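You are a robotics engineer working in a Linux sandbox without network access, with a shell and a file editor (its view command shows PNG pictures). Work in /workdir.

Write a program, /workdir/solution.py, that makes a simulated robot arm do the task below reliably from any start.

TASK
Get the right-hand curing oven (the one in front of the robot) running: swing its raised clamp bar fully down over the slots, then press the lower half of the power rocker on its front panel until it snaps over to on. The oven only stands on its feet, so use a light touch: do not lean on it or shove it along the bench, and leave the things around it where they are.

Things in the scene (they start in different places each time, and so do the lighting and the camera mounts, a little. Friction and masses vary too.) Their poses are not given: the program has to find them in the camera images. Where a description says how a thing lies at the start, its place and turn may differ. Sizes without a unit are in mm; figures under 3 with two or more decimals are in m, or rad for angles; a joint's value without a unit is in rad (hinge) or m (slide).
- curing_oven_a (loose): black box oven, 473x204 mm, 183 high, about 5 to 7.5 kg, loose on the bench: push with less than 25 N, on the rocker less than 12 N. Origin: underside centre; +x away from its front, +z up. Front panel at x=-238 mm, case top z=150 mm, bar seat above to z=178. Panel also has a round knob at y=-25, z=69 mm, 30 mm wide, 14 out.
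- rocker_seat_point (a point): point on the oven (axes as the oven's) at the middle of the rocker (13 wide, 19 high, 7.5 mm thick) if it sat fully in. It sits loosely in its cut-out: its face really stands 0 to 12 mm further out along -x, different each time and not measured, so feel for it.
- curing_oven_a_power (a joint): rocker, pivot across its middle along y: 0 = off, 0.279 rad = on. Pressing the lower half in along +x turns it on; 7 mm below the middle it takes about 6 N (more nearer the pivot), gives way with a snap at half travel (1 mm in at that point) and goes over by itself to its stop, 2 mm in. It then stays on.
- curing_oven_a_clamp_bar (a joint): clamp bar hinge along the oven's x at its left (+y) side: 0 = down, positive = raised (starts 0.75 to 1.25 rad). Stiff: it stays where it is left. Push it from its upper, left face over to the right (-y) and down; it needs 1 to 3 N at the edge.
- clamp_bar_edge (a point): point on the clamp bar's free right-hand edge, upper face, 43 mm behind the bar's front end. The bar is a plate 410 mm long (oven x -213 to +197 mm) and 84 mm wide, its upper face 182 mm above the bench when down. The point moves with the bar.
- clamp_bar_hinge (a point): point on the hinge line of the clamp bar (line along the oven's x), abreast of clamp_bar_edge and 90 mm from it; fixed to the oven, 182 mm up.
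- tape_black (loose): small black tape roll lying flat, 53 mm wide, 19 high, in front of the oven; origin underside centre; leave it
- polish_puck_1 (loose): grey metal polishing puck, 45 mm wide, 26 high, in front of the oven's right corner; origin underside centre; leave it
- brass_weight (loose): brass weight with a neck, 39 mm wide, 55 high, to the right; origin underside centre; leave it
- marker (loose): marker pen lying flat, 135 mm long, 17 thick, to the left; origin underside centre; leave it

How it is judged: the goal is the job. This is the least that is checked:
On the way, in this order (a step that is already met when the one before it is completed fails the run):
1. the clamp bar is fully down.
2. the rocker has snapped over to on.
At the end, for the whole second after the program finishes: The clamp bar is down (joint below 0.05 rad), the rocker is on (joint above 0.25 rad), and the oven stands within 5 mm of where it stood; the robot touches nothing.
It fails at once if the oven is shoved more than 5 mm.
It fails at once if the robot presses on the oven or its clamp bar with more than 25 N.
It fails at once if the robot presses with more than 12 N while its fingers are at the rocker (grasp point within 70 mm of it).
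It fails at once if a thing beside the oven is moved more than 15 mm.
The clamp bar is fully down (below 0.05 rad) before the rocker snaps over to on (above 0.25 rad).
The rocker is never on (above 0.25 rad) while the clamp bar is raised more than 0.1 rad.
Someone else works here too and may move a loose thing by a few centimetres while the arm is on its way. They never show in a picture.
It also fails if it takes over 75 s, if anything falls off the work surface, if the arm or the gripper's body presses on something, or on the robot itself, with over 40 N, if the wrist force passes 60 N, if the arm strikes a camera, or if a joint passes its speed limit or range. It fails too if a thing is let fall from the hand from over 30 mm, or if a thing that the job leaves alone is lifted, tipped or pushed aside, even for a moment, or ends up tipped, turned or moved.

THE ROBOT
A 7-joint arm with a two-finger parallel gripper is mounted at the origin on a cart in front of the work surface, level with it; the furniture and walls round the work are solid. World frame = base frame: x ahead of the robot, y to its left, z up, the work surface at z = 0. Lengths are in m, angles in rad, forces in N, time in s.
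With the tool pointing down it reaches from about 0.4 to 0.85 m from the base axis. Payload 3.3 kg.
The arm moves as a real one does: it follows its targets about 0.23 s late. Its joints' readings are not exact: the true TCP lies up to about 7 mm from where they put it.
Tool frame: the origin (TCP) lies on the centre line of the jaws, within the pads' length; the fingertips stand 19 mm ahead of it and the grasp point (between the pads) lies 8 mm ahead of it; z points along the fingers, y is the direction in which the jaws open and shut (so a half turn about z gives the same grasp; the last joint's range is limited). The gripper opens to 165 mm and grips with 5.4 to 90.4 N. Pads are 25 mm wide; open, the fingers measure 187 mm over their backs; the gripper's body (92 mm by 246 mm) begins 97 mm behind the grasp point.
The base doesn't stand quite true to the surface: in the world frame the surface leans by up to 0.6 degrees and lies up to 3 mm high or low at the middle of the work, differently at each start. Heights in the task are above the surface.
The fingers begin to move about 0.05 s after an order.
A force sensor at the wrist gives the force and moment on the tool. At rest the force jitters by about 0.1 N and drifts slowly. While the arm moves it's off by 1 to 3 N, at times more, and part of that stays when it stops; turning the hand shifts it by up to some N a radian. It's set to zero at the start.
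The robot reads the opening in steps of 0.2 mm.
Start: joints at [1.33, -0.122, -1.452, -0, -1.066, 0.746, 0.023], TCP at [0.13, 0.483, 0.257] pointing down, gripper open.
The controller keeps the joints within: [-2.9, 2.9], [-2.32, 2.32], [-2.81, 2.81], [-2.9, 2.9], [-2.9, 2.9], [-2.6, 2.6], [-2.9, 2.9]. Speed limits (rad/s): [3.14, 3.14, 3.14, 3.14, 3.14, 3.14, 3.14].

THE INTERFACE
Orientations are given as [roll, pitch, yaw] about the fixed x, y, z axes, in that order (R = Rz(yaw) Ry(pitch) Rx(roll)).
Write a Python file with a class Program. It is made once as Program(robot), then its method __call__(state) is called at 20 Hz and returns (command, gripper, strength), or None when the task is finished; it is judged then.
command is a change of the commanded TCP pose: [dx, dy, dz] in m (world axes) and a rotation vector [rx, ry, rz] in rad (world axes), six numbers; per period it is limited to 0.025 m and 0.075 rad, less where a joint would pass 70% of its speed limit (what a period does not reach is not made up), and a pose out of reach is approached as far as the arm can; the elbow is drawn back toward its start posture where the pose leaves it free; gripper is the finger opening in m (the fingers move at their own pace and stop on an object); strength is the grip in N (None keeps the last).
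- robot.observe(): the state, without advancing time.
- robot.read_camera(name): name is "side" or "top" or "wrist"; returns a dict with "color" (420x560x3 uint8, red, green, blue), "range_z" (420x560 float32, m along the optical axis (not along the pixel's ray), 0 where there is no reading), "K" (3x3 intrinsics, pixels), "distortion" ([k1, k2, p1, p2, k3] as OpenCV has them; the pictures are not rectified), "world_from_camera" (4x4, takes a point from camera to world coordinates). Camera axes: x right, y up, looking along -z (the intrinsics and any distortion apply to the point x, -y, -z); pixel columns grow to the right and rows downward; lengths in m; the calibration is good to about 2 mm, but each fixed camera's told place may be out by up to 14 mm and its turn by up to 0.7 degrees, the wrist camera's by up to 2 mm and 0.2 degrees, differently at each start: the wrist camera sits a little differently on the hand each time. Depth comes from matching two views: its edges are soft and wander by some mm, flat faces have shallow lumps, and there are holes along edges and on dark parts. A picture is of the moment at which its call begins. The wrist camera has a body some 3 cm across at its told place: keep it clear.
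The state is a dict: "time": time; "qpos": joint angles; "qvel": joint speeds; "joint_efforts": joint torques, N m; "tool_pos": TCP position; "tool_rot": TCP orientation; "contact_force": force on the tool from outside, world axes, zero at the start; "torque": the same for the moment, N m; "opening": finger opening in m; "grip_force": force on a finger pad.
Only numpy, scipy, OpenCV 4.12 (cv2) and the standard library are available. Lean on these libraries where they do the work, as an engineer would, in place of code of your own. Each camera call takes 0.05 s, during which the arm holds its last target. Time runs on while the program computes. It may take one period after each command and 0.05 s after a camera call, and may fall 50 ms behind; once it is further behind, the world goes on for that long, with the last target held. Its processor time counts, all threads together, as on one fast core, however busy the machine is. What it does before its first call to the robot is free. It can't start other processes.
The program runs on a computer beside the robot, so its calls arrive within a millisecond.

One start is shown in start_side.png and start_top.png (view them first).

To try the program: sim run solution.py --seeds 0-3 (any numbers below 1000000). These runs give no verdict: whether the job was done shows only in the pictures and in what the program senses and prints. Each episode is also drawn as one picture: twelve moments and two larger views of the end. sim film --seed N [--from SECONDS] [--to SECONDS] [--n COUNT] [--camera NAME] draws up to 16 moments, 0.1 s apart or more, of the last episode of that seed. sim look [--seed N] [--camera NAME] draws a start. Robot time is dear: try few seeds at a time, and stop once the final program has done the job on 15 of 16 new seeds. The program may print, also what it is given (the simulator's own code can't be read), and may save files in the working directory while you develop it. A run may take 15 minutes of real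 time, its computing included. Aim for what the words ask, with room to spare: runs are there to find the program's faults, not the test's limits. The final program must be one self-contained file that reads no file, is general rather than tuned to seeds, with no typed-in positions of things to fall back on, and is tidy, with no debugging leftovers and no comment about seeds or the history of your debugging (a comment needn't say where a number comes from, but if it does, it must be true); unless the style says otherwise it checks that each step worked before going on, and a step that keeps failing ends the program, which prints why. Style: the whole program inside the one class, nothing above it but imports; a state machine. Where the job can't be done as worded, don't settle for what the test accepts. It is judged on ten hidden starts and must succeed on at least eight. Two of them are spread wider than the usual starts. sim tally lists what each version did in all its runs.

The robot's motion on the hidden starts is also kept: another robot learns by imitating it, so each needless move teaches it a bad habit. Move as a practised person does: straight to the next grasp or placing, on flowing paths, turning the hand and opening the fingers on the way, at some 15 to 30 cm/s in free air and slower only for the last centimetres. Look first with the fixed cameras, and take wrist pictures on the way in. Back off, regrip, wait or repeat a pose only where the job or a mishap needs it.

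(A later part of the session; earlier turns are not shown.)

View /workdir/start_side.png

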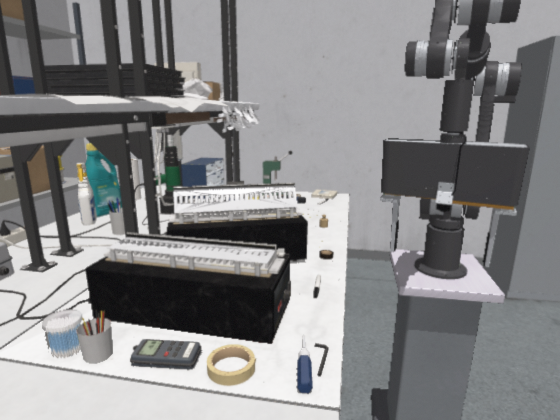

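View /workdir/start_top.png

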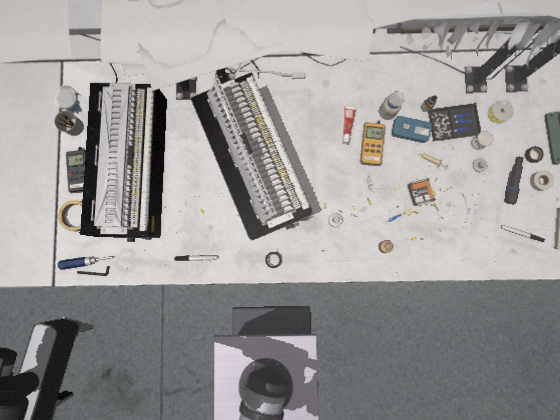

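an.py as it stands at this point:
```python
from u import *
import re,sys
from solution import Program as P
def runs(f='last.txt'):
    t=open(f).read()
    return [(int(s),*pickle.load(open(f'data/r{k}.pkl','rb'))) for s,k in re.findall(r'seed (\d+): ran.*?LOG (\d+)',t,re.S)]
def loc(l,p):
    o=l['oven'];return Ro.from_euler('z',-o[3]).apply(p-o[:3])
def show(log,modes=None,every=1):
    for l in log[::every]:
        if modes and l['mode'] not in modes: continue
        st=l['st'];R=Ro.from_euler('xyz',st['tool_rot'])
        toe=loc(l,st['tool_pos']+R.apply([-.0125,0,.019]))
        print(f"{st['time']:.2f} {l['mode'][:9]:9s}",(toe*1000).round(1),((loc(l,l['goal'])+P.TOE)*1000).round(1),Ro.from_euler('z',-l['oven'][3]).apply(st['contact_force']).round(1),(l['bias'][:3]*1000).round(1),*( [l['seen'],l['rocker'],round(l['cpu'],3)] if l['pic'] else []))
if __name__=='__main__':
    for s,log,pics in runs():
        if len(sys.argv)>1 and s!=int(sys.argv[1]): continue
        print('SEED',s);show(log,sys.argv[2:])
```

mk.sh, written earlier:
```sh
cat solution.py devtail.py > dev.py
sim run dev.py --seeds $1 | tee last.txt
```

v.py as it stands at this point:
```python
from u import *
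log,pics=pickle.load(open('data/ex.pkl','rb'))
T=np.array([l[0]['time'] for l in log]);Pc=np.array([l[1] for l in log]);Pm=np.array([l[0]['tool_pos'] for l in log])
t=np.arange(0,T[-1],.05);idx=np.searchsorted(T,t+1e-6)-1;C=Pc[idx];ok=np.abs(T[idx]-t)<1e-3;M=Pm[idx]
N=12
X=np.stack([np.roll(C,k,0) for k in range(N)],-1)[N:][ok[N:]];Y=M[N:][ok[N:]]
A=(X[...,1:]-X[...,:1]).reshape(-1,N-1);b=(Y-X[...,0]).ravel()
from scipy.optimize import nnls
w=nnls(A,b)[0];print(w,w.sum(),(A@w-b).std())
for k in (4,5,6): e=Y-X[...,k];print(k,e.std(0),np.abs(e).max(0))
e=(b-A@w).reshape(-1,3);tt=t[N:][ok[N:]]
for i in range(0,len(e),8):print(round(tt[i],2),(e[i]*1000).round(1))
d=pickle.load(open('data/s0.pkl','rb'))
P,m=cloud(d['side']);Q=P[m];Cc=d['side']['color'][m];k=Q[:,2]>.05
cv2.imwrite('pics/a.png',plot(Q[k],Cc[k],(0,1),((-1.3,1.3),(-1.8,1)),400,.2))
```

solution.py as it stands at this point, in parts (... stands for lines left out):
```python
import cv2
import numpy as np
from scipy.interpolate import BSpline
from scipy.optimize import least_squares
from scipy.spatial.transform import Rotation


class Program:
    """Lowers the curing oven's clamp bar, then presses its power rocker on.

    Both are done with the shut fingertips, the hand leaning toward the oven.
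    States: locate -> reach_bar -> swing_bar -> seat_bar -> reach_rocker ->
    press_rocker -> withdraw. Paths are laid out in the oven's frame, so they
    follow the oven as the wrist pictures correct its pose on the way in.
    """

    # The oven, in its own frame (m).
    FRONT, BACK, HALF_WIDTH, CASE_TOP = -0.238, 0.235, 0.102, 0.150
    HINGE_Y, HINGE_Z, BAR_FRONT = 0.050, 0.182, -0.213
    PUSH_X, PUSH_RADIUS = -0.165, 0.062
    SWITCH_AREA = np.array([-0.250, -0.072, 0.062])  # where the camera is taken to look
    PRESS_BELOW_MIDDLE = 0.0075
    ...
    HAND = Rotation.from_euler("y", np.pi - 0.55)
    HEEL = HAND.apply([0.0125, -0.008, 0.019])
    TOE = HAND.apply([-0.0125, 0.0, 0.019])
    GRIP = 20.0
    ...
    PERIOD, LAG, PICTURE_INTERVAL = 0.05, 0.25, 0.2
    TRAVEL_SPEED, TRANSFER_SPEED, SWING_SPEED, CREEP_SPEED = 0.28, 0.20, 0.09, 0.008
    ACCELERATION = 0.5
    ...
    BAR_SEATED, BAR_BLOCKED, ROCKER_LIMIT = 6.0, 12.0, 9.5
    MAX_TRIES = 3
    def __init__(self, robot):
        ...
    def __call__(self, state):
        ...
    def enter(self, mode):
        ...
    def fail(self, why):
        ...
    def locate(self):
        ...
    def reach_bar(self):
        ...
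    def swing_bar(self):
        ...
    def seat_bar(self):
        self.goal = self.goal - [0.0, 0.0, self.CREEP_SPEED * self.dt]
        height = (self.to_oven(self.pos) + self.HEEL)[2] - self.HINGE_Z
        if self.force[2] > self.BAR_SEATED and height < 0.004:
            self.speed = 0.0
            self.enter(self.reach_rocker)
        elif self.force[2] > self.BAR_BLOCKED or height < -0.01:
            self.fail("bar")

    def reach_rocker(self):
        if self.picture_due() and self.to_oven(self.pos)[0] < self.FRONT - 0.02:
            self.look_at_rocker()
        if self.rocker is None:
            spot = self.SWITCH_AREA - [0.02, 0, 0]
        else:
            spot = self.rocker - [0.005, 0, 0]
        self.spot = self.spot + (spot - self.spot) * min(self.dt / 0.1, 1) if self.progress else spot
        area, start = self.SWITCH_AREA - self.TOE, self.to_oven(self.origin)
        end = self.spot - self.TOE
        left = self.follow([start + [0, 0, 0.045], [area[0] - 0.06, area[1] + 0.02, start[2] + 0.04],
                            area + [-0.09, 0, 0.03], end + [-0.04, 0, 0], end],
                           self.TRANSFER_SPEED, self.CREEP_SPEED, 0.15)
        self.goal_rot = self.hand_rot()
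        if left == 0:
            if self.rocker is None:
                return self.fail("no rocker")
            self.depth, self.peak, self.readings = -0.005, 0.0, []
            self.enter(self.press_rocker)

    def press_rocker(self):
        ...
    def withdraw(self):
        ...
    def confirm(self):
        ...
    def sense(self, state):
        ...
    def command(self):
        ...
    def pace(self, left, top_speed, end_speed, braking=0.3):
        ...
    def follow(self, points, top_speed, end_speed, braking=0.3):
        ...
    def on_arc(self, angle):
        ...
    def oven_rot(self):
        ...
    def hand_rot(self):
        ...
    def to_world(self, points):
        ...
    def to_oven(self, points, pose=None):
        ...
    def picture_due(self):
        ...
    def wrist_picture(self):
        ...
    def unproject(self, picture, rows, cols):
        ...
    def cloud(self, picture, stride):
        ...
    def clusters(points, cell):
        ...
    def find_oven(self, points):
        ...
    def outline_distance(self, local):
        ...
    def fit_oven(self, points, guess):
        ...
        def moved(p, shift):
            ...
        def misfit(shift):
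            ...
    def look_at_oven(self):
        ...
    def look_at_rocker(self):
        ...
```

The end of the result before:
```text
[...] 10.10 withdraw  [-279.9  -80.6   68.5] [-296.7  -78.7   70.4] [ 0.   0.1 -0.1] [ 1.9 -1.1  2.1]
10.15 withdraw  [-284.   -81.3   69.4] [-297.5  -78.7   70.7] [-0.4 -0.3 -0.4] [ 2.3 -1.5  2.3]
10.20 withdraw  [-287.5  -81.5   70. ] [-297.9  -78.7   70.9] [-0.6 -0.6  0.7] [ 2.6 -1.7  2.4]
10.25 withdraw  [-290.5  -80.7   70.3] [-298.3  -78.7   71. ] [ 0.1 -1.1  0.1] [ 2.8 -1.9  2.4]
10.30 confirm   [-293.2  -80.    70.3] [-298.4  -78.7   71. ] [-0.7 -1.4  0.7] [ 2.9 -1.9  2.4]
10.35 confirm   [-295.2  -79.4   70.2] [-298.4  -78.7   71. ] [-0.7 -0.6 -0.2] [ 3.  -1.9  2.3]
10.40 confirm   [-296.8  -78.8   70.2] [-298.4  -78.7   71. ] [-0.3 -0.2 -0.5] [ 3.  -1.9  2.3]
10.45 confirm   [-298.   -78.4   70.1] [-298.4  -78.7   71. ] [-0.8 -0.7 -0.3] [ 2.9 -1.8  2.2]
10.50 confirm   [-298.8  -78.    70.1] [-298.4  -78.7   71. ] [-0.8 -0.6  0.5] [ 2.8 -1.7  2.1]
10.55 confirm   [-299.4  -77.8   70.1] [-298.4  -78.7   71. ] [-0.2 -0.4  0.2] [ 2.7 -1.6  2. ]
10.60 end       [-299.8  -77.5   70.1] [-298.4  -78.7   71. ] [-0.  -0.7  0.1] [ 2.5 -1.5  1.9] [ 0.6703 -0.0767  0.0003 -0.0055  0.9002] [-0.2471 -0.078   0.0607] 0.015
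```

```bash
cd /workdir; cat > v.py <<'E'
from an import *
ims=[]
for s,log,pics in runs():
    for n,t,m,c,seen in pics:
        if t>6.2:
            C=c['color'];im=cv2.resize((255*(C[120:220,260:380,::-1]/255.)**.7).astype(np.uint8),None,fx=4,fy=4,interpolation=cv2.INTER_NEAREST);cv2.putText(im,f'{t:.2f}',(5,20),0,.7,(0,255,0));ims.append(im)
cv2.imwrite('pics/a.png',tile(ims,3))
E
python3 v.py
```

View /workdir/pics/a.png

View /workdir/pics/film_11_3.png

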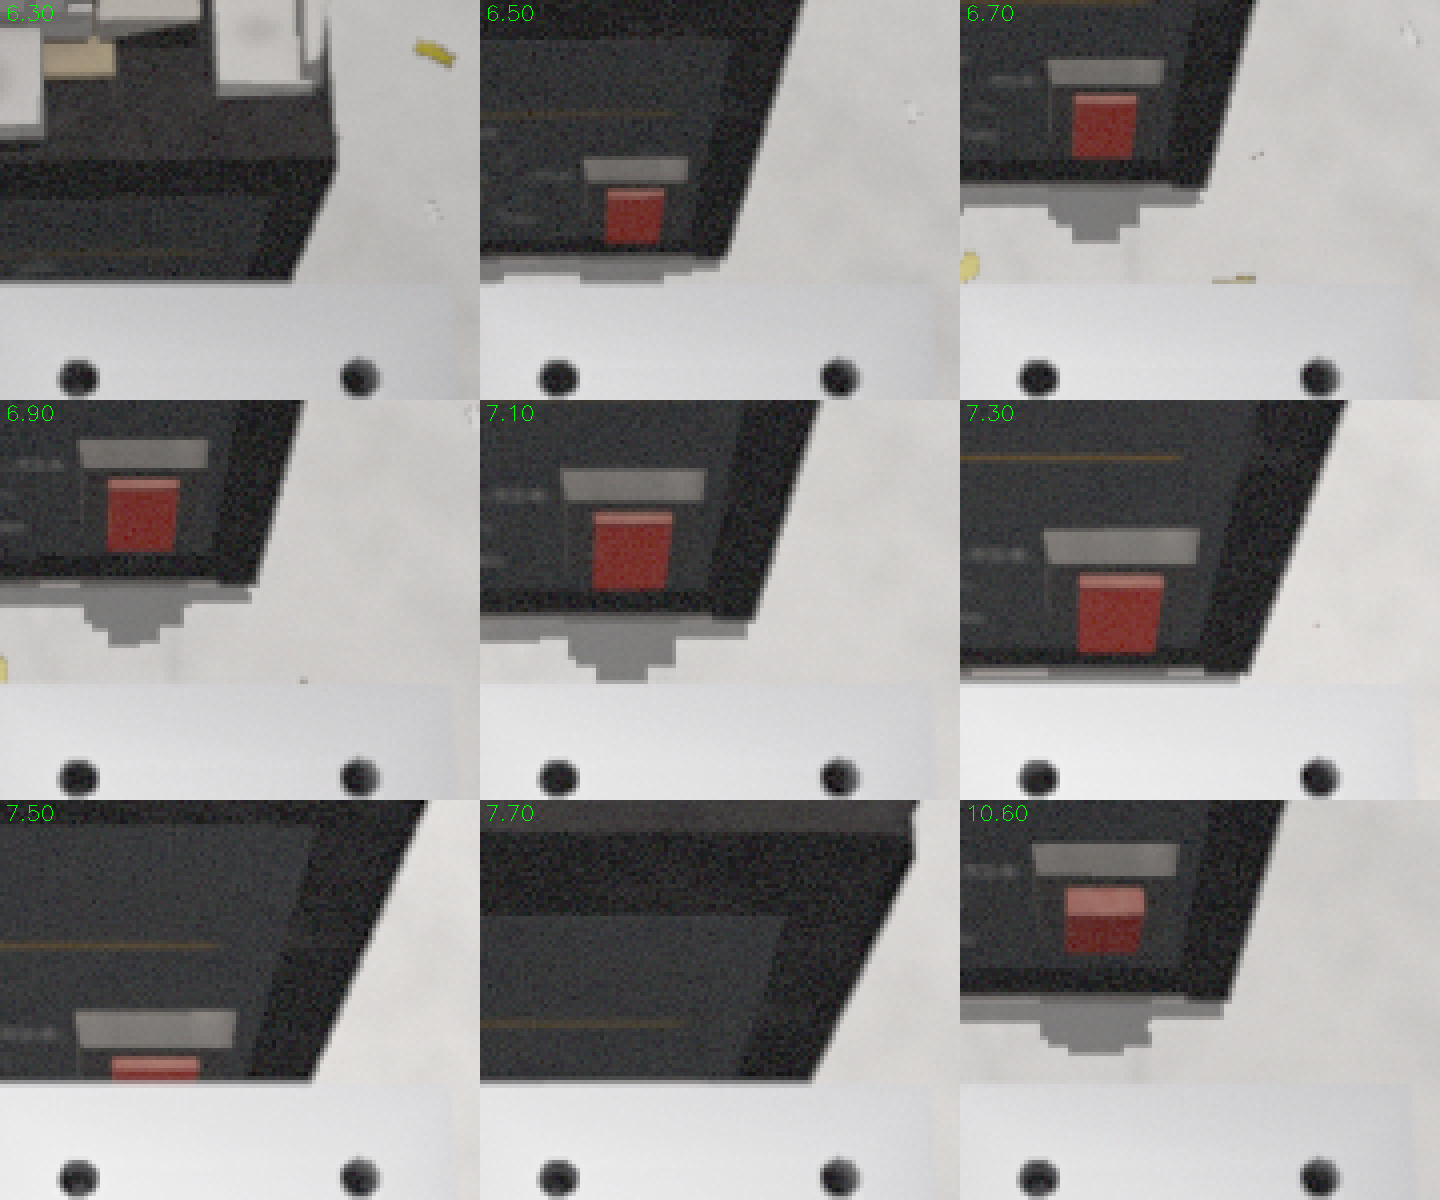

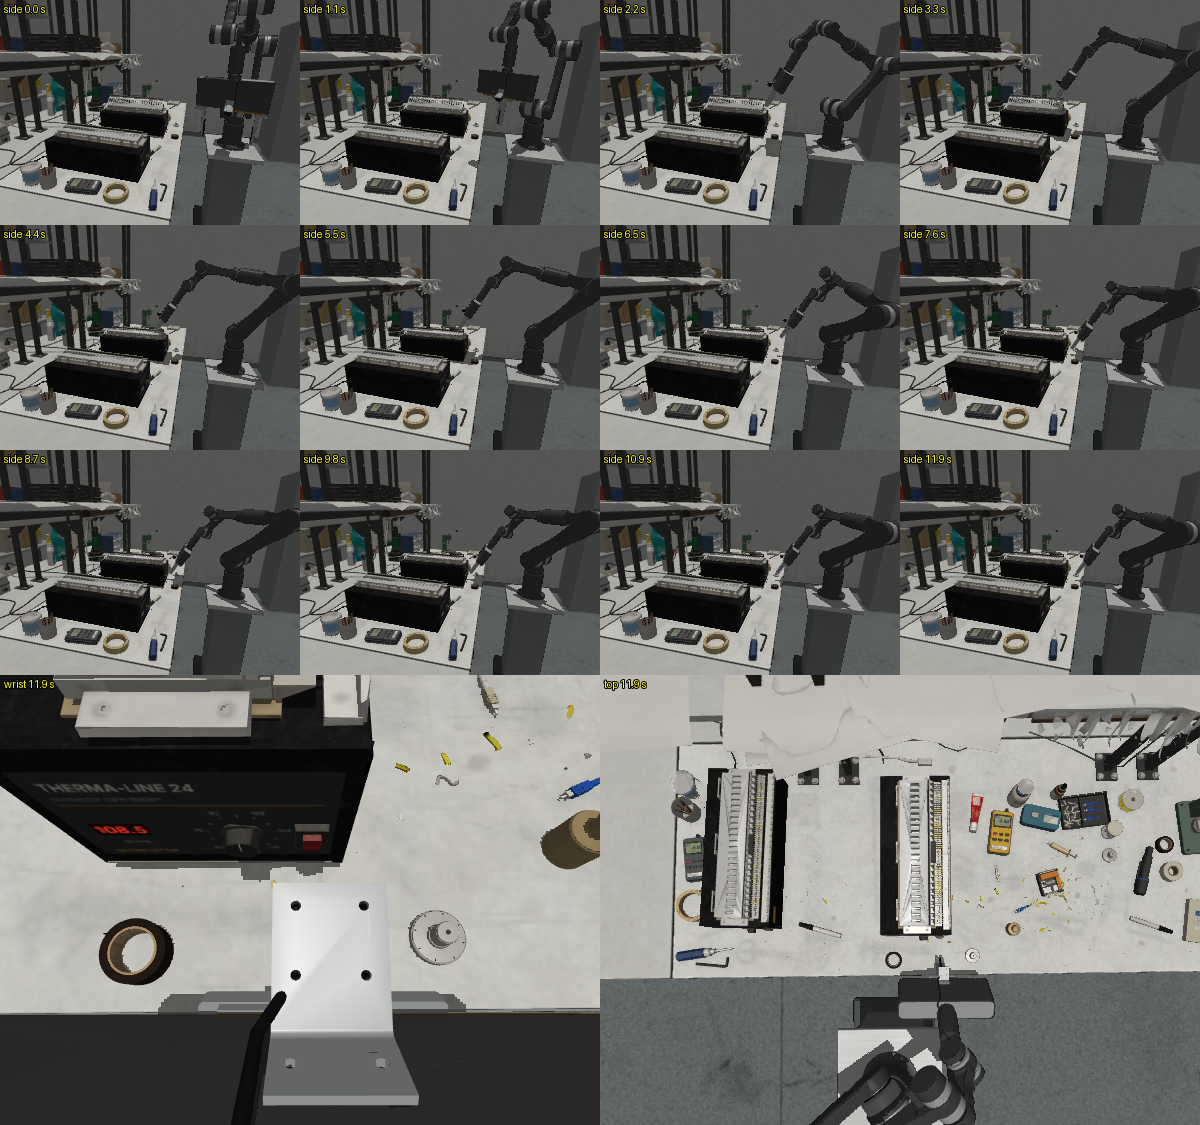

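```bash
cd /workdir; cp last.txt all.txt; sh mk.sh 10-15; cat last.txt >> all.txt; cat > sm.py <<'E'
from an import *
ims=[]
for s,log,pics in runs():
    print('SEED',s)
    if '-v' in sys.argv:
      for l in log:
        if l['pic']: print(f"  {l['st']['time']:.2f} {l['mode'][:9]}",l['seen'],l['rocker'],round(l['cpu'],3))
    Q=np.array([l['st']['qpos'] for l in log]);print('  q',Q.min(0).round(2),Q.max(0).round(2))
    F=np.array([np.linalg.norm(l['st']['contact_force']) for l in log]);M=np.array([l['mode'] for l in log])
    toe=np.array([loc(l,l['st']['tool_pos']+Ro.from_euler('xyz',l['st']['tool_rot']).apply([-.0125,0,.019])) for l in log])
    near=toe[:,2]<.1
    print('  Fbar %.1f Frocker %.1f'%(F[~near].max(),F[near].max()),'seat z %.1f'%(toe[toe[:,0]>-.2,2].min()*1000-13.1),'toe@peak',(toe[near][F[near].argmax()]*1000).round(1),'rocker',log[-3]['rocker'],'cpu',max(l['cpu'] for l in log))
    print('  ',F[(M=='press_rocker')|(M=='withdraw')].round(1).tolist())
    w=[p for p in pics if p[0]=='wrist']
    pre=[p for p in w if p[2]=='reach_rocker']
    for c in (pre[len(pre)*2//3][3],w[-1][3]):
        im=cv2.resize((255*(c['color'][120:200,280:360,::-1]/255.)**.7).astype(np.uint8),None,fx=3,fy=3,interpolation=cv2.INTER_NEAREST);cv2.putText(im,f'{s}',(5,20),0,.7,(0,255,0));ims.append(im)
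    ims.append(cv2.resize(w[-1][3]['color'][...,::-1],(320,240),interpolation=cv2.INTER_AREA))
cv2.imwrite('pics/a.png',tile(ims,6))
E
python3 sm.py -v
```

View /workdir/pics/a.png

```text
seed 10: ran (11.55 s)
  peaks (forces smoothed over 0.04 s; joint_speed as a share of its limit): {'wrist_N': 10.58, 'joint_speed': 0.31}
  printed:
    0.00 reach_bar; 2.80 swing_bar; 4.05 seat_bar; 4.60 reach_rocker; 7.45 press_rocker; 9.00 withdraw; 9.90 confirm; 10.20 end; 
    LOG 221359751
seed 11: ran (11.5 s)
  peaks (forces smoothed over 0.04 s; joint_speed as a share of its limit): {'wrist_N': 11.91, 'joint_speed': 0.3}
  printed:
    0.00 reach_bar; 2.65 swing_bar; 3.70 seat_bar; 4.35 reach_rocker; 7.15 press_rocker; 8.95 withdraw; 9.85 confirm; 10.15 end; 
    LOG 221365929
seed 12: ran (11.95 s)
  peaks (forces smoothed over 0.04 s; joint_speed as a share of its limit): {'wrist_N': 10.61, 'joint_speed': 0.29}
  printed:
    0.00 reach_bar; 2.65 swing_bar; 3.80 seat_bar; 4.80 reach_rocker; 7.65 press_rocker; 9.40 withdraw; 10.30 confirm; 10.60 end; 
    LOG 221360225
seed 13: ran (11.75 s)
  peaks (forces smoothed over 0.04 s; joint_speed as a share of its limit): {'wrist_N': 11.98, 'joint_speed': 0.29}
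  printed:
    0.00 reach_bar; 2.85 swing_bar; 3.90 seat_bar; 4.70 reach_rocker; 7.50 press_rocker; 9.20 withdraw; 10.10 confirm; 10.40 end; 
    LOG 221360747
seed 14: ran (12.0 s)
  peaks (forces smoothed over 0.04 s; joint_speed as a share of its limit): {'wrist_N': 10.84, 'joint_speed': 0.38}
  printed:
    0.00 reach_bar; 2.80 swing_bar; 4.05 seat_bar; 4.75 reach_rocker; 7.60 press_rocker; 9.45 withdraw; 10.35 confirm; 10.65 end; 
    LOG 221376357
seed 15: ran (11.9 s)
  peaks (forces smoothed over 0.04 s; joint_speed as a share of its limit): {'wrist_N': 9.14, 'joint_speed': 0.29}
  printed:
    0.00 reach_bar; 2.75 swing_bar; 3.90 seat_bar; 4.70 reach_rocker; 7.50 press_rocker; 9.35 withdraw; 10.25 confirm; 10.55 end; 
    LOG 221384048
seed 10 drawn, picture: /workdir/pics/film_17_10.png
seed 11 drawn, picture: /workdir/pics/film_17_11.png
seed 12 drawn, picture: /workdir/pics/film_17_12.png
seed 13 drawn, picture: /workdir/pics/film_17_13.png
seed 14 drawn, picture: /workdir/pics/film_17_14.png
seed 15 drawn, picture: /workdir/pics/film_17_15.png
6 run
SEED 10
  0.00 reach_bar [ 0.7097 -0.0274 -0.0043 -0.1295  1.1423] None 0.03
  1.60 reach_bar [ 0.7112 -0.0242  0.0011 -0.0877  1.1423] None 0.011
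  1.80 reach_bar [ 0.7118 -0.0237  0.0008 -0.0847  1.1423] None 0.011
  2.00 reach_bar [ 0.7126 -0.0235  0.0013 -0.086   1.2032] None 0.012
  2.20 reach_bar [ 0.7134 -0.0236  0.0019 -0.0859  1.1479] None 0.012
  2.40 reach_bar [ 0.7151 -0.0244  0.0025 -0.0877  1.1616] None 0.015
  2.60 reach_bar [ 0.7151 -0.0244  0.0027 -0.0877  1.1585] None 0.011
  2.80 swing_bar [ 0.7151 -0.0244  0.0027 -0.0877  1.149 ] None 0.01
  5.65 reach_roc [ 0.7142 -0.0256  0.0047 -0.093   1.149 ] None 0.014
  5.85 reach_roc [ 0.7138 -0.0246  0.0048 -0.089   1.149 ] None 0.017
  6.05 reach_roc [ 0.7143 -0.0237  0.005  -0.0851  1.149 ] None 0.015
  6.25 reach_roc [ 0.714  -0.0243  0.005  -0.0876  1.149 ] [-0.2454 -0.0719  0.0602] 0.018
  6.45 reach_roc [ 0.7144 -0.0216  0.0051 -0.0846  1.149 ] [-0.2465 -0.0739  0.0613] 0.015
  6.65 reach_roc [ 0.7146 -0.0173  0.005  -0.0874  1.149 ] [-0.246  -0.0793  0.0612] 0.017
  6.85 reach_roc [ 0.7146 -0.0189  0.0049 -0.0864  1.149 ] [-0.2461 -0.0777  0.0612] 0.015
  7.05 reach_roc [ 0.7146 -0.0184  0.0049 -0.0848  1.149 ] [-0.2459 -0.0779  0.0611] 0.016
  7.25 reach_roc [ 0.7147 -0.0189  0.0049 -0.0874  1.149 ] [-0.2459 -0.0779  0.0611] 0.018
  7.45 press_roc [ 0.7148 -0.0186  0.0049 -0.0852  1.149 ] [-0.2459 -0.0779  0.0611] 0.017
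  10.20 end [ 0.7146 -0.0179  0.0048 -0.0877  1.149 ] [-0.2464 -0.079   0.0621] 0.014
  q [-0.26 -1.17 -2.45 -0.36 -1.24  0.05 -0.17] [ 1.33 -0.12 -1.45  0.09 -0.93  0.74  0.71]
  Fbar 10.6 Frocker 4.4 seat z 184.8 toe@peak [-245.9  -78.1   60.9] rocker [-0.2459 -0.0779  0.0611] cpu 0.029527339999999958
   [1.4, 0.9, 1.2, 1.2, 1.0, 1.2, 1.1, 1.0, 0.9, 0.8, 0.7, 0.8, 1.0, 1.1, 0.9, 0.6, 1.0, 0.8, 0.9, 1.0, 1.1, 0.7, 1.2, 2.2, 2.9, 3.8, 4.4, 3.9, 3.2, 2.0, 1.5, 0.5, 0.6, 1.2, 1.5, 1.5, 1.6, 2.4, 1.0, 1.9, 1.1, 1.1, 0.8, 1.6, 0.4, 1.1, 1.2, 0.7]
SEED 11
  0.00 reach_bar [ 0.6559  0.051  -0.0072  0.1512  0.8786] None 0.031
  1.35 reach_bar [ 0.6778  0.0507 -0.0035  0.142   0.8786] None 0.016
  1.55 reach_bar [ 0.677   0.0508 -0.0032  0.1415  0.8786] None 0.013
  1.75 reach_bar [ 0.6767  0.0511 -0.0029  0.1416  1.0031] None 0.013
  1.95 reach_bar [ 0.6756  0.0514 -0.0027  0.1403  0.94  ] None 0.012
  2.15 reach_bar [ 0.6718  0.0507 -0.0023  0.1389  0.9406] None 0.013
  2.35 reach_bar [ 0.6718  0.0507 -0.0019  0.1389  0.9476] None 0.01
  2.55 reach_bar [ 0.6718  0.0507 -0.0019  0.1389  0.9504] None 0.01
  5.40 reach_roc [ 0.6786  0.0507 -0.0015  0.135   0.9504] None 0.02
  5.60 reach_roc [ 0.6781  0.0521 -0.0017  0.1413  0.9504] None 0.015
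  5.80 reach_roc [ 0.678   0.0525 -0.0019  0.1427  0.9504] None 0.012
  6.00 reach_roc [ 0.6781  0.0518 -0.0023  0.1429  0.9504] [-0.2525 -0.0741  0.0627] 0.014
  6.20 reach_roc [ 0.6772  0.0573 -0.0024  0.1434  0.9504] [-0.2526 -0.0794  0.0613] 0.015
  6.40 reach_roc [ 0.6773  0.0569 -0.0024  0.1418  0.9504] [-0.2529 -0.0793  0.0627] 0.015
  6.60 reach_roc [ 0.6772  0.0577 -0.0023  0.1417  0.9504] [-0.2527 -0.0801  0.0633] 0.013
  6.80 reach_roc [ 0.6775  0.0565 -0.0023  0.1423  0.9504] [-0.2527 -0.0784  0.0648] 0.014
  7.00 reach_roc [ 0.6775  0.0564 -0.0023  0.1406  0.9504] [-0.2527 -0.0784  0.0648] 0.015
  10.15 end [ 0.6774  0.0569 -0.0024  0.1425  0.9504] [-0.2532 -0.0792  0.0623] 0.015
  q [-0.75 -1.19 -2.47 -0.25 -1.27  0.1  -0.83] [ 1.33 -0.12 -1.45  0.42 -0.98  0.74  0.46]
  Fbar 12.5 Frocker 6.8 seat z 184.9 toe@peak [-251.9  -78.3   64.3] rocker [-0.2527 -0.0784  0.0648] cpu 0.031448470000000006
   [1.2, 1.0, 1.1, 1.4, 1.8, 1.7, 1.5, 1.5, 1.6, 1.4, 1.3, 1.3, 1.1, 1.2, 1.3, 1.7, 1.6, 1.4, 1.6, 1.2, 1.1, 1.1, 1.4, 1.3, 1.4, 1.4, 1.5, 1.4, 1.9, 2.8, 3.6, 4.6, 5.8, 6.8, 6.5, 5.1, 3.8, 2.2, 2.2, 2.4, 2.3, 2.4, 1.9, 0.8, 1.4, 1.9, 1.1, 2.1, 1.4, 1.9, 1.2, 1.8, 2.0, 2.0]
SEED 12
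  0.00 reach_bar [0.7015 0.048  0.0027 0.0855 1.0872] None 0.029
  1.45 reach_bar [0.7008 0.0469 0.0018 0.1049 1.0872] None 0.012
  1.65 reach_bar [0.701  0.0474 0.0024 0.107  1.0872] None 0.013
  1.85 reach_bar [0.7012 0.0474 0.003  0.1079 1.1389] None 0.013
  2.05 reach_bar [0.7015 0.0476 0.0036 0.1075 1.0443] None 0.013
  2.25 reach_bar [0.6997 0.0473 0.0046 0.1209 1.0578] None 0.014
  2.45 reach_bar [0.6997 0.0473 0.0053 0.1209 1.0536] None 0.01
  2.65 swing_bar [0.6997 0.0473 0.0053 0.1209 1.0472] None 0.011
  5.85 reach_roc [0.7031 0.0439 0.0061 0.1051 1.0472] None 0.014
  6.05 reach_roc [0.7027 0.0444 0.0062 0.1077 1.0472] None 0.019
  6.25 reach_roc [0.703  0.0424 0.006  0.1108 1.0472] None 0.019
  6.45 reach_roc [0.7032 0.0405 0.0058 0.1113 1.0472] [-0.2448 -0.0661  0.0608] 0.019
  6.65 reach_roc [0.7032 0.0408 0.0053 0.1122 1.0472] [-0.2445 -0.0661  0.0598] 0.019
  6.85 reach_roc [0.7032 0.0408 0.0054 0.1103 1.0472] [-0.2445 -0.0671  0.0597] 0.018
  7.05 reach_roc [0.7034 0.0393 0.0055 0.111  1.0472] [-0.245  -0.0653  0.0608] 0.021
  7.25 reach_roc [0.7033 0.0409 0.0055 0.1111 1.0472] [-0.2447 -0.067   0.0608] 0.019
  7.45 reach_roc [0.7034 0.0405 0.0055 0.1085 1.0472] [-0.2447 -0.067   0.0608] 0.02
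  7.65 press_roc [0.7033 0.0411 0.0055 0.1086 1.0472] [-0.2447 -0.067   0.0608] 0.015
  10.60 end [0.7033 0.0397 0.0055 0.1104 1.0472] [-0.2449 -0.0658  0.0633] 0.014
  q [-0.6  -1.12 -2.43 -0.28 -1.22  0.09 -0.67] [ 1.33 -0.12 -1.45  0.34 -0.94  0.74  0.53]
  Fbar 11.1 Frocker 5.8 seat z 181.9 toe@peak [-244.3  -66.9   60.3] rocker [-0.2447 -0.067   0.0608] cpu 0.02872329999999995
   [0.7, 0.7, 1.1, 0.5, 0.4, 0.6, 0.5, 0.5, 0.6, 0.6, 0.6, 0.8, 0.3, 0.5, 0.5, 0.8, 0.6, 0.7, 0.4, 0.5, 0.6, 1.0, 0.7, 0.6, 0.5, 0.8, 1.5, 2.4, 3.5, 4.4, 5.8, 5.7, 4.5, 3.0, 1.8, 1.3, 2.2, 2.4, 2.4, 4.0, 2.4, 2.6, 2.1, 0.9, 0.3, 0.9, 1.2, 1.2, 0.9, 1.4, 0.5, 0.5]
SEED 13
  0.00 reach_bar [ 0.7192 -0.0084  0.0028  0.0786  0.8943] None 0.029
  1.65 reach_bar [ 0.7107 -0.0114  0.0028  0.0846  0.8943] None 0.015
  1.85 reach_bar [ 0.711  -0.0117  0.0029  0.0844  0.8943] None 0.012
  2.05 reach_bar [ 0.7109 -0.0121  0.0033  0.0827  0.9522] None 0.013
  2.25 reach_bar [ 0.7107 -0.0125  0.0036  0.0773  0.8809] None 0.013
  2.45 reach_bar [ 0.7076 -0.013   0.0042  0.073   0.8767] None 0.015
  2.65 reach_bar [ 0.7076 -0.013   0.0045  0.073   0.8742] None 0.011
  2.85 swing_bar [ 0.7076 -0.013   0.0045  0.073   0.8872] None 0.012
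  5.75 reach_roc [ 0.7115 -0.0106  0.0051  0.0816  0.8872] None 0.015
  5.95 reach_roc [ 0.7114 -0.0103  0.0052  0.0829  0.8872] None 0.016
  6.15 reach_roc [ 0.7113 -0.0127  0.0051  0.0845  0.8872] None 0.018
  6.35 reach_roc [ 0.7114 -0.0135  0.0049  0.0814  0.8872] [-0.253  -0.0727  0.0614] 0.018
  6.55 reach_roc [ 0.7113 -0.0131  0.0048  0.0831  0.8872] [-0.2539 -0.073   0.062 ] 0.017
  6.75 reach_roc [ 0.7117 -0.0185  0.0048  0.0842  0.8872] [-0.2534 -0.0676  0.0616] 0.017
  6.95 reach_roc [ 0.7117 -0.02    0.0047  0.0849  0.8872] [-0.2538 -0.0658  0.0626] 0.016
  7.15 reach_roc [ 0.7117 -0.0198  0.0048  0.0845  0.8872] [-0.2534 -0.0661  0.0614] 0.014
  7.35 reach_roc [ 0.7117 -0.0199  0.0047  0.0833  0.8872] [-0.2534 -0.0661  0.0614] 0.014
  10.40 end [ 0.7116 -0.0191  0.0047  0.0837  0.8872] [-0.2536 -0.0668  0.0612] 0.01
  q [-0.77 -1.02 -2.4  -0.22 -1.17  0.13 -0.84] [ 1.33 -0.12 -1.45  0.41 -0.93  0.74  0.4 ]
  Fbar 12.1 Frocker 6.0 seat z 181.9 toe@peak [-253.1  -66.3   61.1] rocker [-0.2534 -0.0661  0.0614] cpu 0.028743629999999964
   [0.9, 0.9, 0.4, 0.9, 1.0, 0.9, 1.0, 1.1, 1.0, 0.8, 0.7, 0.6, 0.6, 1.0, 0.6, 0.9, 1.3, 1.0, 1.1, 0.9, 1.0, 1.1, 0.9, 1.0, 0.4, 1.1, 1.9, 2.6, 3.8, 5.1, 6.0, 5.4, 4.4, 2.9, 1.8, 1.6, 1.7, 1.8, 2.1, 3.1, 2.0, 2.1, 1.9, 1.5, 1.1, 1.3, 1.8, 1.4, 0.9, 0.7, 1.4, 1.0]
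SEED 14
  0.00 reach_bar [ 0.6666 -0.0308  0.0044  0.2104  1.2113] None 0.024
  1.65 reach_bar [ 0.674  -0.0392  0.0044  0.2102  1.2113] None 0.012
  1.85 reach_bar [ 0.6734 -0.0389 -0.0003  0.211   1.2113] None 0.01
  2.05 reach_bar [ 0.6711 -0.0396  0.0004  0.2102  1.3251] None 0.013
  2.25 reach_bar [ 0.6701 -0.0397  0.0012  0.2095  1.2105] None 0.015
  2.45 reach_bar [ 0.6701 -0.0397  0.002   0.2095  1.1986] None 0.011
  2.65 reach_bar [ 0.6701 -0.0397  0.0028  0.2095  1.1891] None 0.009
  5.80 reach_roc [ 0.6748 -0.0372  0.0023  0.2156  1.1891] None 0.013
  6.00 reach_roc [ 0.6733 -0.0385  0.0021  0.2114  1.1891] None 0.012
  6.20 reach_roc [ 0.6734 -0.0395  0.0019  0.2074  1.1891] None 0.014
  6.40 reach_roc [ 0.6724 -0.0355  0.0015  0.2059  1.1891] [-0.2484 -0.0796  0.064 ] 0.015
  6.60 reach_roc [ 0.6724 -0.0356  0.0014  0.2083  1.1891] [-0.2481 -0.0792  0.0628] 0.014
  6.80 reach_roc [ 0.6724 -0.0359  0.0014  0.2079  1.1891] [-0.2481 -0.0792  0.0623] 0.015
  7.00 reach_roc [ 0.6725 -0.0362  0.0016  0.2098  1.1891] [-0.2484 -0.0783  0.0631] 0.016
  7.20 reach_roc [ 0.6723 -0.0356  0.0018  0.2096  1.1891] [-0.2486 -0.079   0.0635] 0.015
  7.40 reach_roc [ 0.6725 -0.0363  0.0018  0.2083  1.1891] [-0.2486 -0.079   0.0635] 0.014
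  7.60 press_roc [ 0.6725 -0.036   0.0018  0.2081  1.1891] [-0.2486 -0.079   0.0635] 0.013
  10.65 end [ 0.6722 -0.0352  0.0016  0.2094  1.1891] [-0.2486 -0.079   0.0635] 0.013
  q [-1.12 -0.85 -2.32 -0.14 -1.17  0.23 -1.31] [ 1.33 -0.12 -1.45  0.53 -0.97  0.74  0.2 ]
  Fbar 11.1 Frocker 6.0 seat z 183.3 toe@peak [-247.6  -79.    63.2] rocker [-0.2486 -0.079   0.0635] cpu 0.02398866999999999
   [0.9, 0.7, 0.7, 0.5, 0.3, 0.3, 0.5, 0.9, 0.7, 0.5, 0.7, 0.8, 0.6, 0.2, 0.6, 0.4, 0.4, 0.4, 0.5, 0.3, 0.4, 0.4, 0.4, 0.5, 0.3, 0.2, 0.6, 0.6, 1.6, 1.7, 2.2, 3.1, 4.0, 6.0, 6.0, 4.9, 3.0, 1.9, 1.5, 2.9, 2.3, 2.5, 2.1, 1.6, 2.0, 1.5, 1.8, 0.8, 1.3, 1.0, 0.6, 1.6, 0.8, 0.9]
SEED 15
  0.00 reach_bar [ 0.6839 -0.0007 -0.0005 -0.0796  1.0349] None 0.028
  1.45 reach_bar [ 0.684  -0.0088 -0.0004 -0.1065  1.0349] None 0.014
  1.65 reach_bar [ 0.6843 -0.0083 -0.0005 -0.106   1.0349] None 0.012
  1.85 reach_bar [ 0.6853 -0.0078 -0.0003 -0.1049  1.1818] None 0.011
  2.05 reach_bar [ 0.6865 -0.0076  0.0003 -0.1065  1.1137] None 0.01
  2.25 reach_bar [ 0.6871 -0.0075  0.0008 -0.1116  1.1084] None 0.012
  2.45 reach_bar [ 0.6883 -0.0073  0.0016 -0.1105  1.1083] None 0.011
  2.65 reach_bar [ 0.6883 -0.0073  0.0016 -0.1105  1.108 ] None 0.01
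  5.75 reach_roc [ 0.688  -0.0066  0.0032 -0.1074  1.108 ] None 0.012
  5.95 reach_roc [ 0.6877 -0.0042  0.0032 -0.0978  1.108 ] None 0.015
  6.15 reach_roc [ 0.6877 -0.0051  0.0033 -0.1014  1.108 ] None 0.014
  6.35 reach_roc [ 0.6883 -0.0004  0.0035 -0.1053  1.108 ] None 0.017
  6.55 reach_roc [ 0.6884 -0.0018  0.0032 -0.1035  1.108 ] None 0.014
  6.75 reach_roc [ 0.6885 -0.0005  0.0034 -0.1051  1.108 ] [-0.2446 -0.0793  0.0534] 0.015
  6.95 reach_roc [ 0.6884 -0.0022  0.0035 -0.1046  1.108 ] [-0.2442 -0.0772  0.0577] 0.016
  7.15 reach_roc [ 0.6886 -0.0022  0.0035 -0.1033  1.108 ] [-0.2442 -0.0772  0.0577] 0.016
  7.35 reach_roc [ 0.6887 -0.0029  0.0035 -0.104   1.108 ] [-0.2442 -0.0772  0.0577] 0.015
  10.55 end [ 0.6885 -0.0021  0.0032 -0.1033  1.108 ] [-0.2442 -0.0772  0.0577] 0.011
  q [-0.09 -1.32 -2.51 -0.37 -1.33  0.03 -0.05] [ 1.33 -0.12 -1.45  0.   -0.97  0.74  0.75]
  Fbar 9.6 Frocker 5.0 seat z 182.1 toe@peak [-243.1  -77.6   57.1] rocker [-0.2442 -0.0772  0.0577] cpu 0.028410640000000043
   [0.9, 1.7, 1.3, 1.5, 0.8, 1.0, 1.2, 2.0, 1.4, 1.2, 0.8, 1.0, 0.8, 1.0, 1.0, 1.0, 0.9, 0.9, 1.1, 1.4, 1.1, 1.2, 0.7, 0.8, 0.9, 1.1, 1.2, 1.0, 1.1, 0.9, 1.8, 2.8, 3.8, 4.7, 5.0, 4.3, 3.2, 1.9, 1.3, 1.1, 1.2, 2.0, 2.7, 0.8, 2.1, 2.3, 2.5, 2.0, 1.3, 1.6, 1.5, 1.8, 2.2, 3.0, 1.2]
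```

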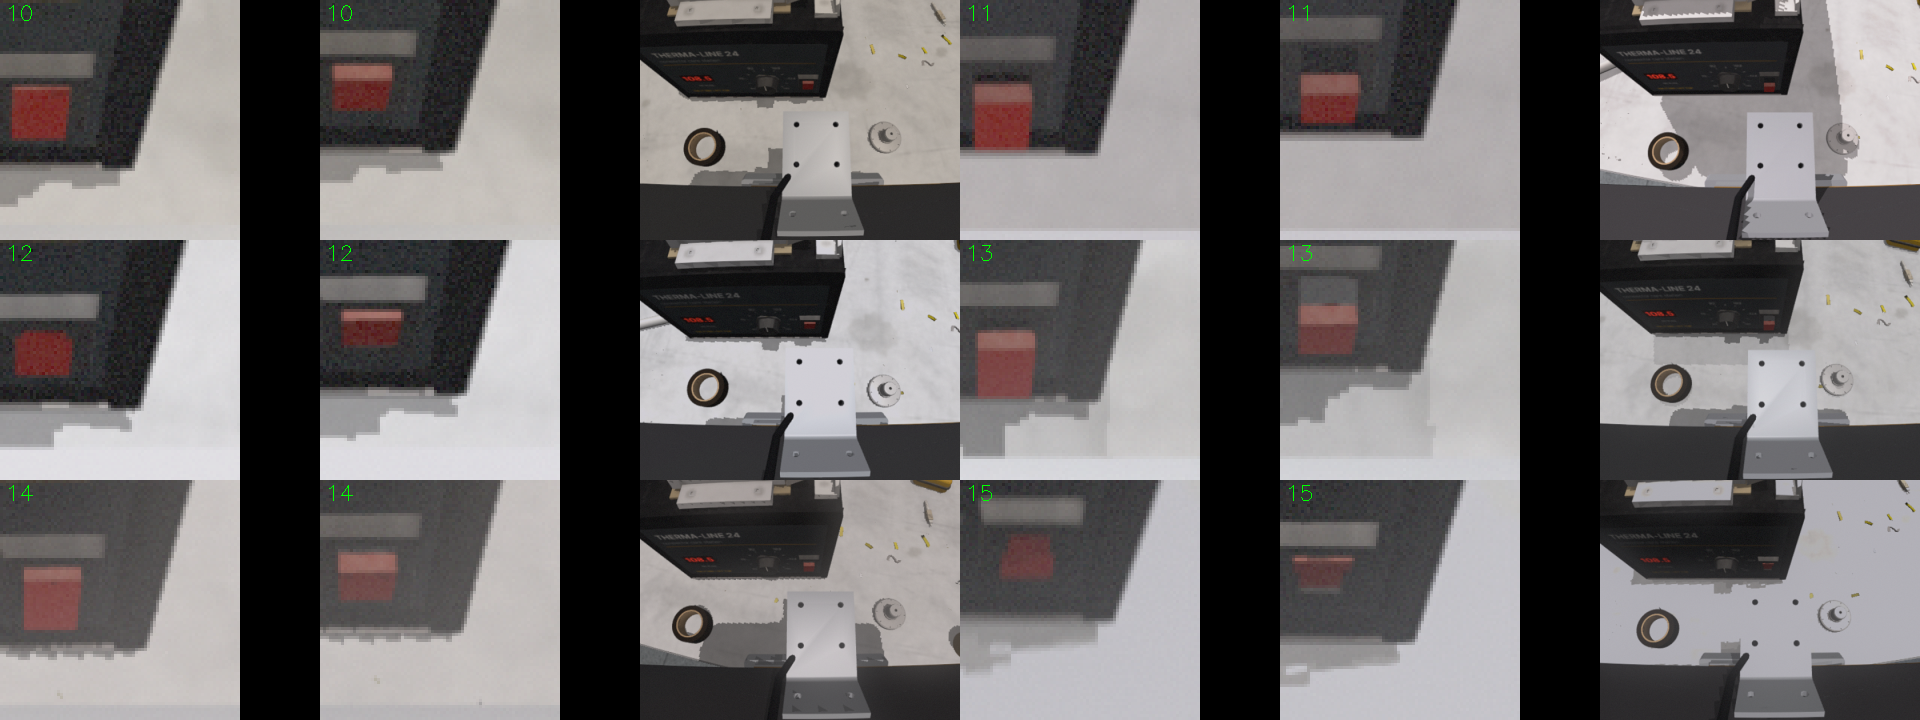

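```bash
cd /workdir; cat > t2.py <<'E'
from an import *
p=P(None)
tops=[pickle.load(open(f'data/s{k}.pkl','rb'))['top'] for k in range(8)]+[pics[0][3] for s,log,pics in runs('all.txt')]
for c in tops:
    pts=p.cloud(c,2);pts=pts[(np.hypot(pts[:,0],pts[:,1])<.85)&(pts[:,0]>.25)];b=np.median(pts[abs(pts[:,2])<.04,2]);h=pts[:,2]-b
    print([(len(k),np.ptp(k[:,:2],axis=0).round(2).tolist()) for k in p.clusters(pts[(h>.205)&(h<.3)],.012) if len(k)>8])
for s,log,pics in runs('all.txt'):
  print('SEED',s)
  for l,(n,t,m,c,_) in zip([l for l in log if l['pic']],pics):
    if m not in('reach_rocker','confirm'):continue
    seen=l['seen'];r,g,b=c['color'].astype(np.float32).transpose(2,0,1);o=np.maximum(g,b)
    red=r-o
    mask=(red>12)&(r>1.25*o)&(g<1.3*b+4)
    cnt,lab,st,_=cv2.connectedComponentsWithStats(mask.astype(np.uint8));d=c['range_z']
    for k in range(1,cnt):
        u,v,w,h,a=st[k]
        if a<30:continue
        ar=d[max(v-3,0):v+h+3,max(u-3,0):u+w+3]
        rows,cols=np.nonzero((lab==k)&(d>0))
        if len(rows)<15:continue
        q=p.to_oven(p.unproject(c,rows,cols),seen);mid=np.median(q,0)
        if np.abs(mid-p.SWITCH_AREA).max()>.025:continue
        # lower edge, subpixel
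        cs=slice(u+w//3,u+w-w//3);prof=red[v+h//2:v+h+3,cs].mean(1);full=np.median(prof[:h//2-1]) if h>4 else prof[0]
        row=v+h//2-.5+np.clip(prof/full,0,1).sum()
        x,y=cv2.undistortPoints(np.array([[[u+w/2-.5,row]]]),c['K'],np.array(c['distortion'])).ravel()
        T=c['world_from_camera'];eye=p.to_oven(T[:3,3],seen);ray=p.to_oven(T[:3,3]+T[:3,:3]@[x,-y,-1],seen)-eye
        e1=eye+ray*(mid[0]-.001-eye[0])/ray[0];e2=eye+ray*(.0585-eye[2])/ray[2]
        print(f' {t:.2f} {m[:7]} clip={int(np.any((ar>0)&(ar<.13)))} a={a} nd={len(rows)} wh={w},{h} rgb',np.median(c['color'][lab==k],0),'mid',(mid*1e3).round(1),'zlow %.1f xlow %.1f ang %.2f'%(e1[2]*1e3,e2[0]*1e3,np.arctan(-ray[0]/ray[2])))
E
python3 t2.py
```

```text
[(503, [0.39, 0.06])]
[(356, [0.35, 0.06])]
[(423, [0.35, 0.1])]
[(286, [0.37, 0.1])]
[(211, [0.34, 0.11])]
[(280, [0.37, 0.04])]
[(175, [0.37, 0.04])]
[(431, [0.34, 0.09])]
[(503, [0.39, 0.06])]
[(306, [0.34, 0.06])]
[(420, [0.39, 0.09])]
[(384, [0.36, 0.07])]
[(425, [0.33, 0.06])]
[(391, [0.39, 0.1])]
[(328, [0.37, 0.07])]
SEED 3
 6.50 reach_r clip=0 a=199 nd=198 wh=16,14 rgb [80. 24. 22.] mid [-244.9  -79.5   68.9] zlow 54.2 xlow -247.7 ang 0.39
 6.70 reach_r clip=0 a=265 nd=264 wh=17,17 rgb [84. 26. 24.] mid [-245.5  -79.3   68.9] zlow 55.1 xlow -248.1 ang 0.44
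 6.90 reach_r clip=0 a=327 nd=327 wh=19,19 rgb [84. 26. 23.] mid [-245.2  -79.4   69.2] zlow 55.0 xlow -247.9 ang 0.45
 7.10 reach_r clip=0 a=388 nd=383 wh=21,21 rgb [88. 26. 24.] mid [-245.3  -78.5   69.1] zlow 54.6 xlow -248.1 ang 0.42
 7.30 reach_r clip=0 a=428 nd=420 wh=22,21 rgb [95.  28.  25.5] mid [-244.9  -78.7   69.5] zlow 53.6 xlow -247.9 ang 0.38
 7.50 reach_r clip=1 a=139 nd=134 wh=23,7 rgb [98. 54. 49.] mid [-244.1  -78.9   76.9] zlow 73.5 xlow -239.5 ang 0.36
 10.60 confirm clip=0 a=351 nd=347 wh=21,18 rgb [67. 28. 27.] mid [-245.4  -78.2   72.9] zlow 60.2 xlow -245.6 ang 0.45
SEED 10
 6.25 reach_r clip=0 a=196 nd=194 wh=15,14 rgb [82. 23. 21.] mid [-244.2  -71.9   67.6] zlow 53.7 xlow -247.2 ang 0.39
 6.45 reach_r clip=0 a=248 nd=248 wh=17,16 rgb [85. 24. 21.] mid [-245.3  -74.2   68.3] zlow 56.0 xlow -247.5 ang 0.44
 6.65 reach_r clip=0 a=298 nd=298 wh=19,19 rgb [87. 23. 21.] mid [-244.9  -79.3   68.6] zlow 55.5 xlow -247.3 ang 0.45
 6.85 reach_r clip=0 a=354 nd=353 wh=21,19 rgb [90. 24. 22.] mid [-245.   -77.7   68.2] zlow 55.6 xlow -247.3 ang 0.43
 7.05 reach_r clip=0 a=381 nd=380 wh=23,19 rgb [96. 25. 23.] mid [-244.7  -77.9   67.5] zlow 54.4 xlow -247.4 ang 0.38
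 7.25 reach_r clip=1 a=242 nd=220 wh=23,11 rgb [98. 29. 26.] mid [-244.   -78.4   73.5] zlow 64.4 xlow -242.8 ang 0.34
 10.20 confirm clip=0 a=313 nd=313 wh=21,16 rgb [70. 25. 22.] mid [-245.   -78.9   72.6] zlow 61.0 xlow -244.8 ang 0.45
SEED 11
 6.00 reach_r clip=0 a=224 nd=213 wh=16,17 rgb [85.  32.  30.5] mid [-250.9  -74.    71.9] zlow 53.3 xlow -253.9 ang 0.37
 6.20 reach_r clip=0 a=313 nd=299 wh=17,20 rgb [88. 29. 27.] mid [-250.6  -79.7   71.3] zlow 53.3 xlow -254.0 ang 0.43
 6.40 reach_r clip=0 a=388 nd=382 wh=18,22 rgb [90. 27. 26.] mid [-250.9  -79.2   71.9] zlow 55.6 xlow -253.3 ang 0.44
 6.60 reach_r clip=0 a=462 nd=458 wh=20,24 rgb [95. 29. 28.] mid [-250.9  -79.8   72.7] zlow 56.5 xlow -252.8 ang 0.42
 6.80 reach_r clip=0 a=496 nd=481 wh=22,24 rgb [103.  32.  31.] mid [-251.   -78.5   74.3] zlow 56.8 xlow -252.7 ang 0.38
 7.00 reach_r clip=1 a=345 nd=337 wh=22,16 rgb [104.  45.  43.] mid [-249.2  -78.9   77.4] zlow 66.4 xlow -247.4 ang 0.34
 10.15 confirm clip=0 a=328 nd=306 wh=21,18 rgb [81. 29. 28.] mid [-251.4  -79.1   74.3] zlow 60.9 xlow -251.3 ang 0.44
SEED 12
 6.45 reach_r clip=0 a=150 nd=150 wh=14,12 rgb [68.5 19.  18. ] mid [-243.7  -66.1   67.4] zlow 57.0 xlow -245.3 ang 0.40
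 6.65 reach_r clip=0 a=194 nd=194 wh=16,14 rgb [71. 19. 18.] mid [-243.4  -66.3   66.2] zlow 56.5 xlow -245.4 ang 0.46
 6.85 reach_r clip=0 a=238 nd=238 wh=18,15 rgb [72.5 19.  18. ] mid [-243.5  -67.1   66.4] zlow 57.0 xlow -245.2 ang 0.46
 7.05 reach_r clip=0 a=277 nd=274 wh=20,16 rgb [77. 21. 21.] mid [-243.9  -65.3   67.3] zlow 57.7 xlow -245.3 ang 0.43
 7.25 reach_r clip=0 a=309 nd=306 wh=21,16 rgb [83. 23. 22.] mid [-243.7  -67.1   67.1] zlow 56.7 xlow -245.4 ang 0.38
 10.60 confirm clip=0 a=237 nd=236 wh=21,13 rgb [59. 22. 21.] mid [-243.8  -65.8   72.9] zlow 64.6 xlow -241.8 ang 0.45
SEED 13
 6.35 reach_r clip=0 a=228 nd=222 wh=15,17 rgb [87. 45. 45.] mid [-250.9  -73.1   71.8] zlow 53.3 xlow -254.0 ang 0.37
 6.55 reach_r clip=0 a=301 nd=297 wh=17,20 rgb [87. 42. 42.] mid [-251.8  -73.    71.2] zlow 55.1 xlow -254.3 ang 0.43
 6.75 reach_r clip=0 a=382 nd=370 wh=19,22 rgb [87. 40. 40.] mid [-251.6  -67.5   71. ] zlow 54.3 xlow -254.5 ang 0.44
 6.95 reach_r clip=0 a=444 nd=438 wh=21,23 rgb [93. 43. 43.] mid [-251.7  -65.8   71.9] zlow 54.7 xlow -254.4 ang 0.41
 7.15 reach_r clip=0 a=499 nd=483 wh=22,24 rgb [101.  50.  50.] mid [-251.5  -65.8   71.6] zlow 53.5 xlow -254.4 ang 0.37
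 7.35 reach_r clip=1 a=150 nd=144 wh=22,7 rgb [129.   82.5  78. ] mid [-248.5  -65.9   77.3] zlow 72.9 xlow -244.1 ang 0.36
 10.40 confirm clip=0 a=322 nd=313 wh=20,17 rgb [74. 40. 39.] mid [-251.9  -66.7   73.5] zlow 60.8 xlow -251.8 ang 0.45
SEED 14
 6.40 reach_r clip=0 a=227 nd=226 wh=15,16 rgb [92. 48. 48.] mid [-246.5  -79.5   72.9] zlow 55.3 xlow -248.7 ang 0.38
 6.60 reach_r clip=0 a=286 nd=286 wh=17,18 rgb [95.  48.5 47. ] mid [-246.4  -79.1   71.3] zlow 55.4 xlow -248.9 ang 0.44
 6.80 reach_r clip=0 a=363 nd=362 wh=18,21 rgb [95. 47. 45.] mid [-246.6  -79.1   71. ] zlow 56.6 xlow -248.5 ang 0.45
 7.00 reach_r clip=0 a=403 nd=400 wh=21,22 rgb [100.  49.  48.] mid [-246.6  -78.4   72. ] zlow 55.6 xlow -248.9 ang 0.42
 7.20 reach_r clip=0 a=448 nd=446 wh=22,22 rgb [108.  54.  53.] mid [-247.   -78.8   72.3] zlow 56.0 xlow -249.0 ang 0.37
 7.40 reach_r clip=1 a=237 nd=226 wh=22,11 rgb [116.  70.  66.] mid [-245.3  -78.6   77.7] zlow 70.3 xlow -242.0 ang 0.35
 10.65 confirm clip=0 a=312 nd=306 wh=20,17 rgb [81. 48. 47.] mid [-247.2  -79.2   74.2] zlow 62.4 xlow -246.4 ang 0.44
SEED 15
 6.35 reach_r clip=0 a=109 nd=108 wh=13,10 rgb [64. 40. 42.] mid [-243.5  -79.1   61.2] zlow 52.4 xlow -247.0 ang 0.39
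 6.55 reach_r clip=0 a=148 nd=148 wh=15,11 rgb [64.5 37.  38. ] mid [-243.6  -77.3   62.1] zlow 54.2 xlow -246.7 ang 0.45
 6.75 reach_r clip=0 a=191 nd=190 wh=17,13 rgb [63. 35. 35.] mid [-243.1  -79.    63.1] zlow 55.9 xlow -245.5 ang 0.49
 6.95 reach_r clip=0 a=236 nd=234 wh=19,15 rgb [64. 35. 35.] mid [-243.3  -77.3   64.7] zlow 57.7 xlow -244.7 ang 0.47
 7.15 reach_r clip=0 a=236 nd=236 wh=20,14 rgb [73. 42. 43.] mid [-243.6  -77.4   64.2] zlow 57.7 xlow -244.9 ang 0.40
 7.35 reach_r clip=1 a=63 nd=56 wh=16,4 rgb [76. 50. 51.] mid [-243.1  -77.2   72.5] zlow 70.3 xlow -239.7 ang 0.36
 10.55 confirm clip=0 a=174 nd=173 wh=21,11 rgb [58. 37. 36.] mid [-243.3  -77.8   69.9] zlow 62.7 xlow -242.3 ang 0.45
```

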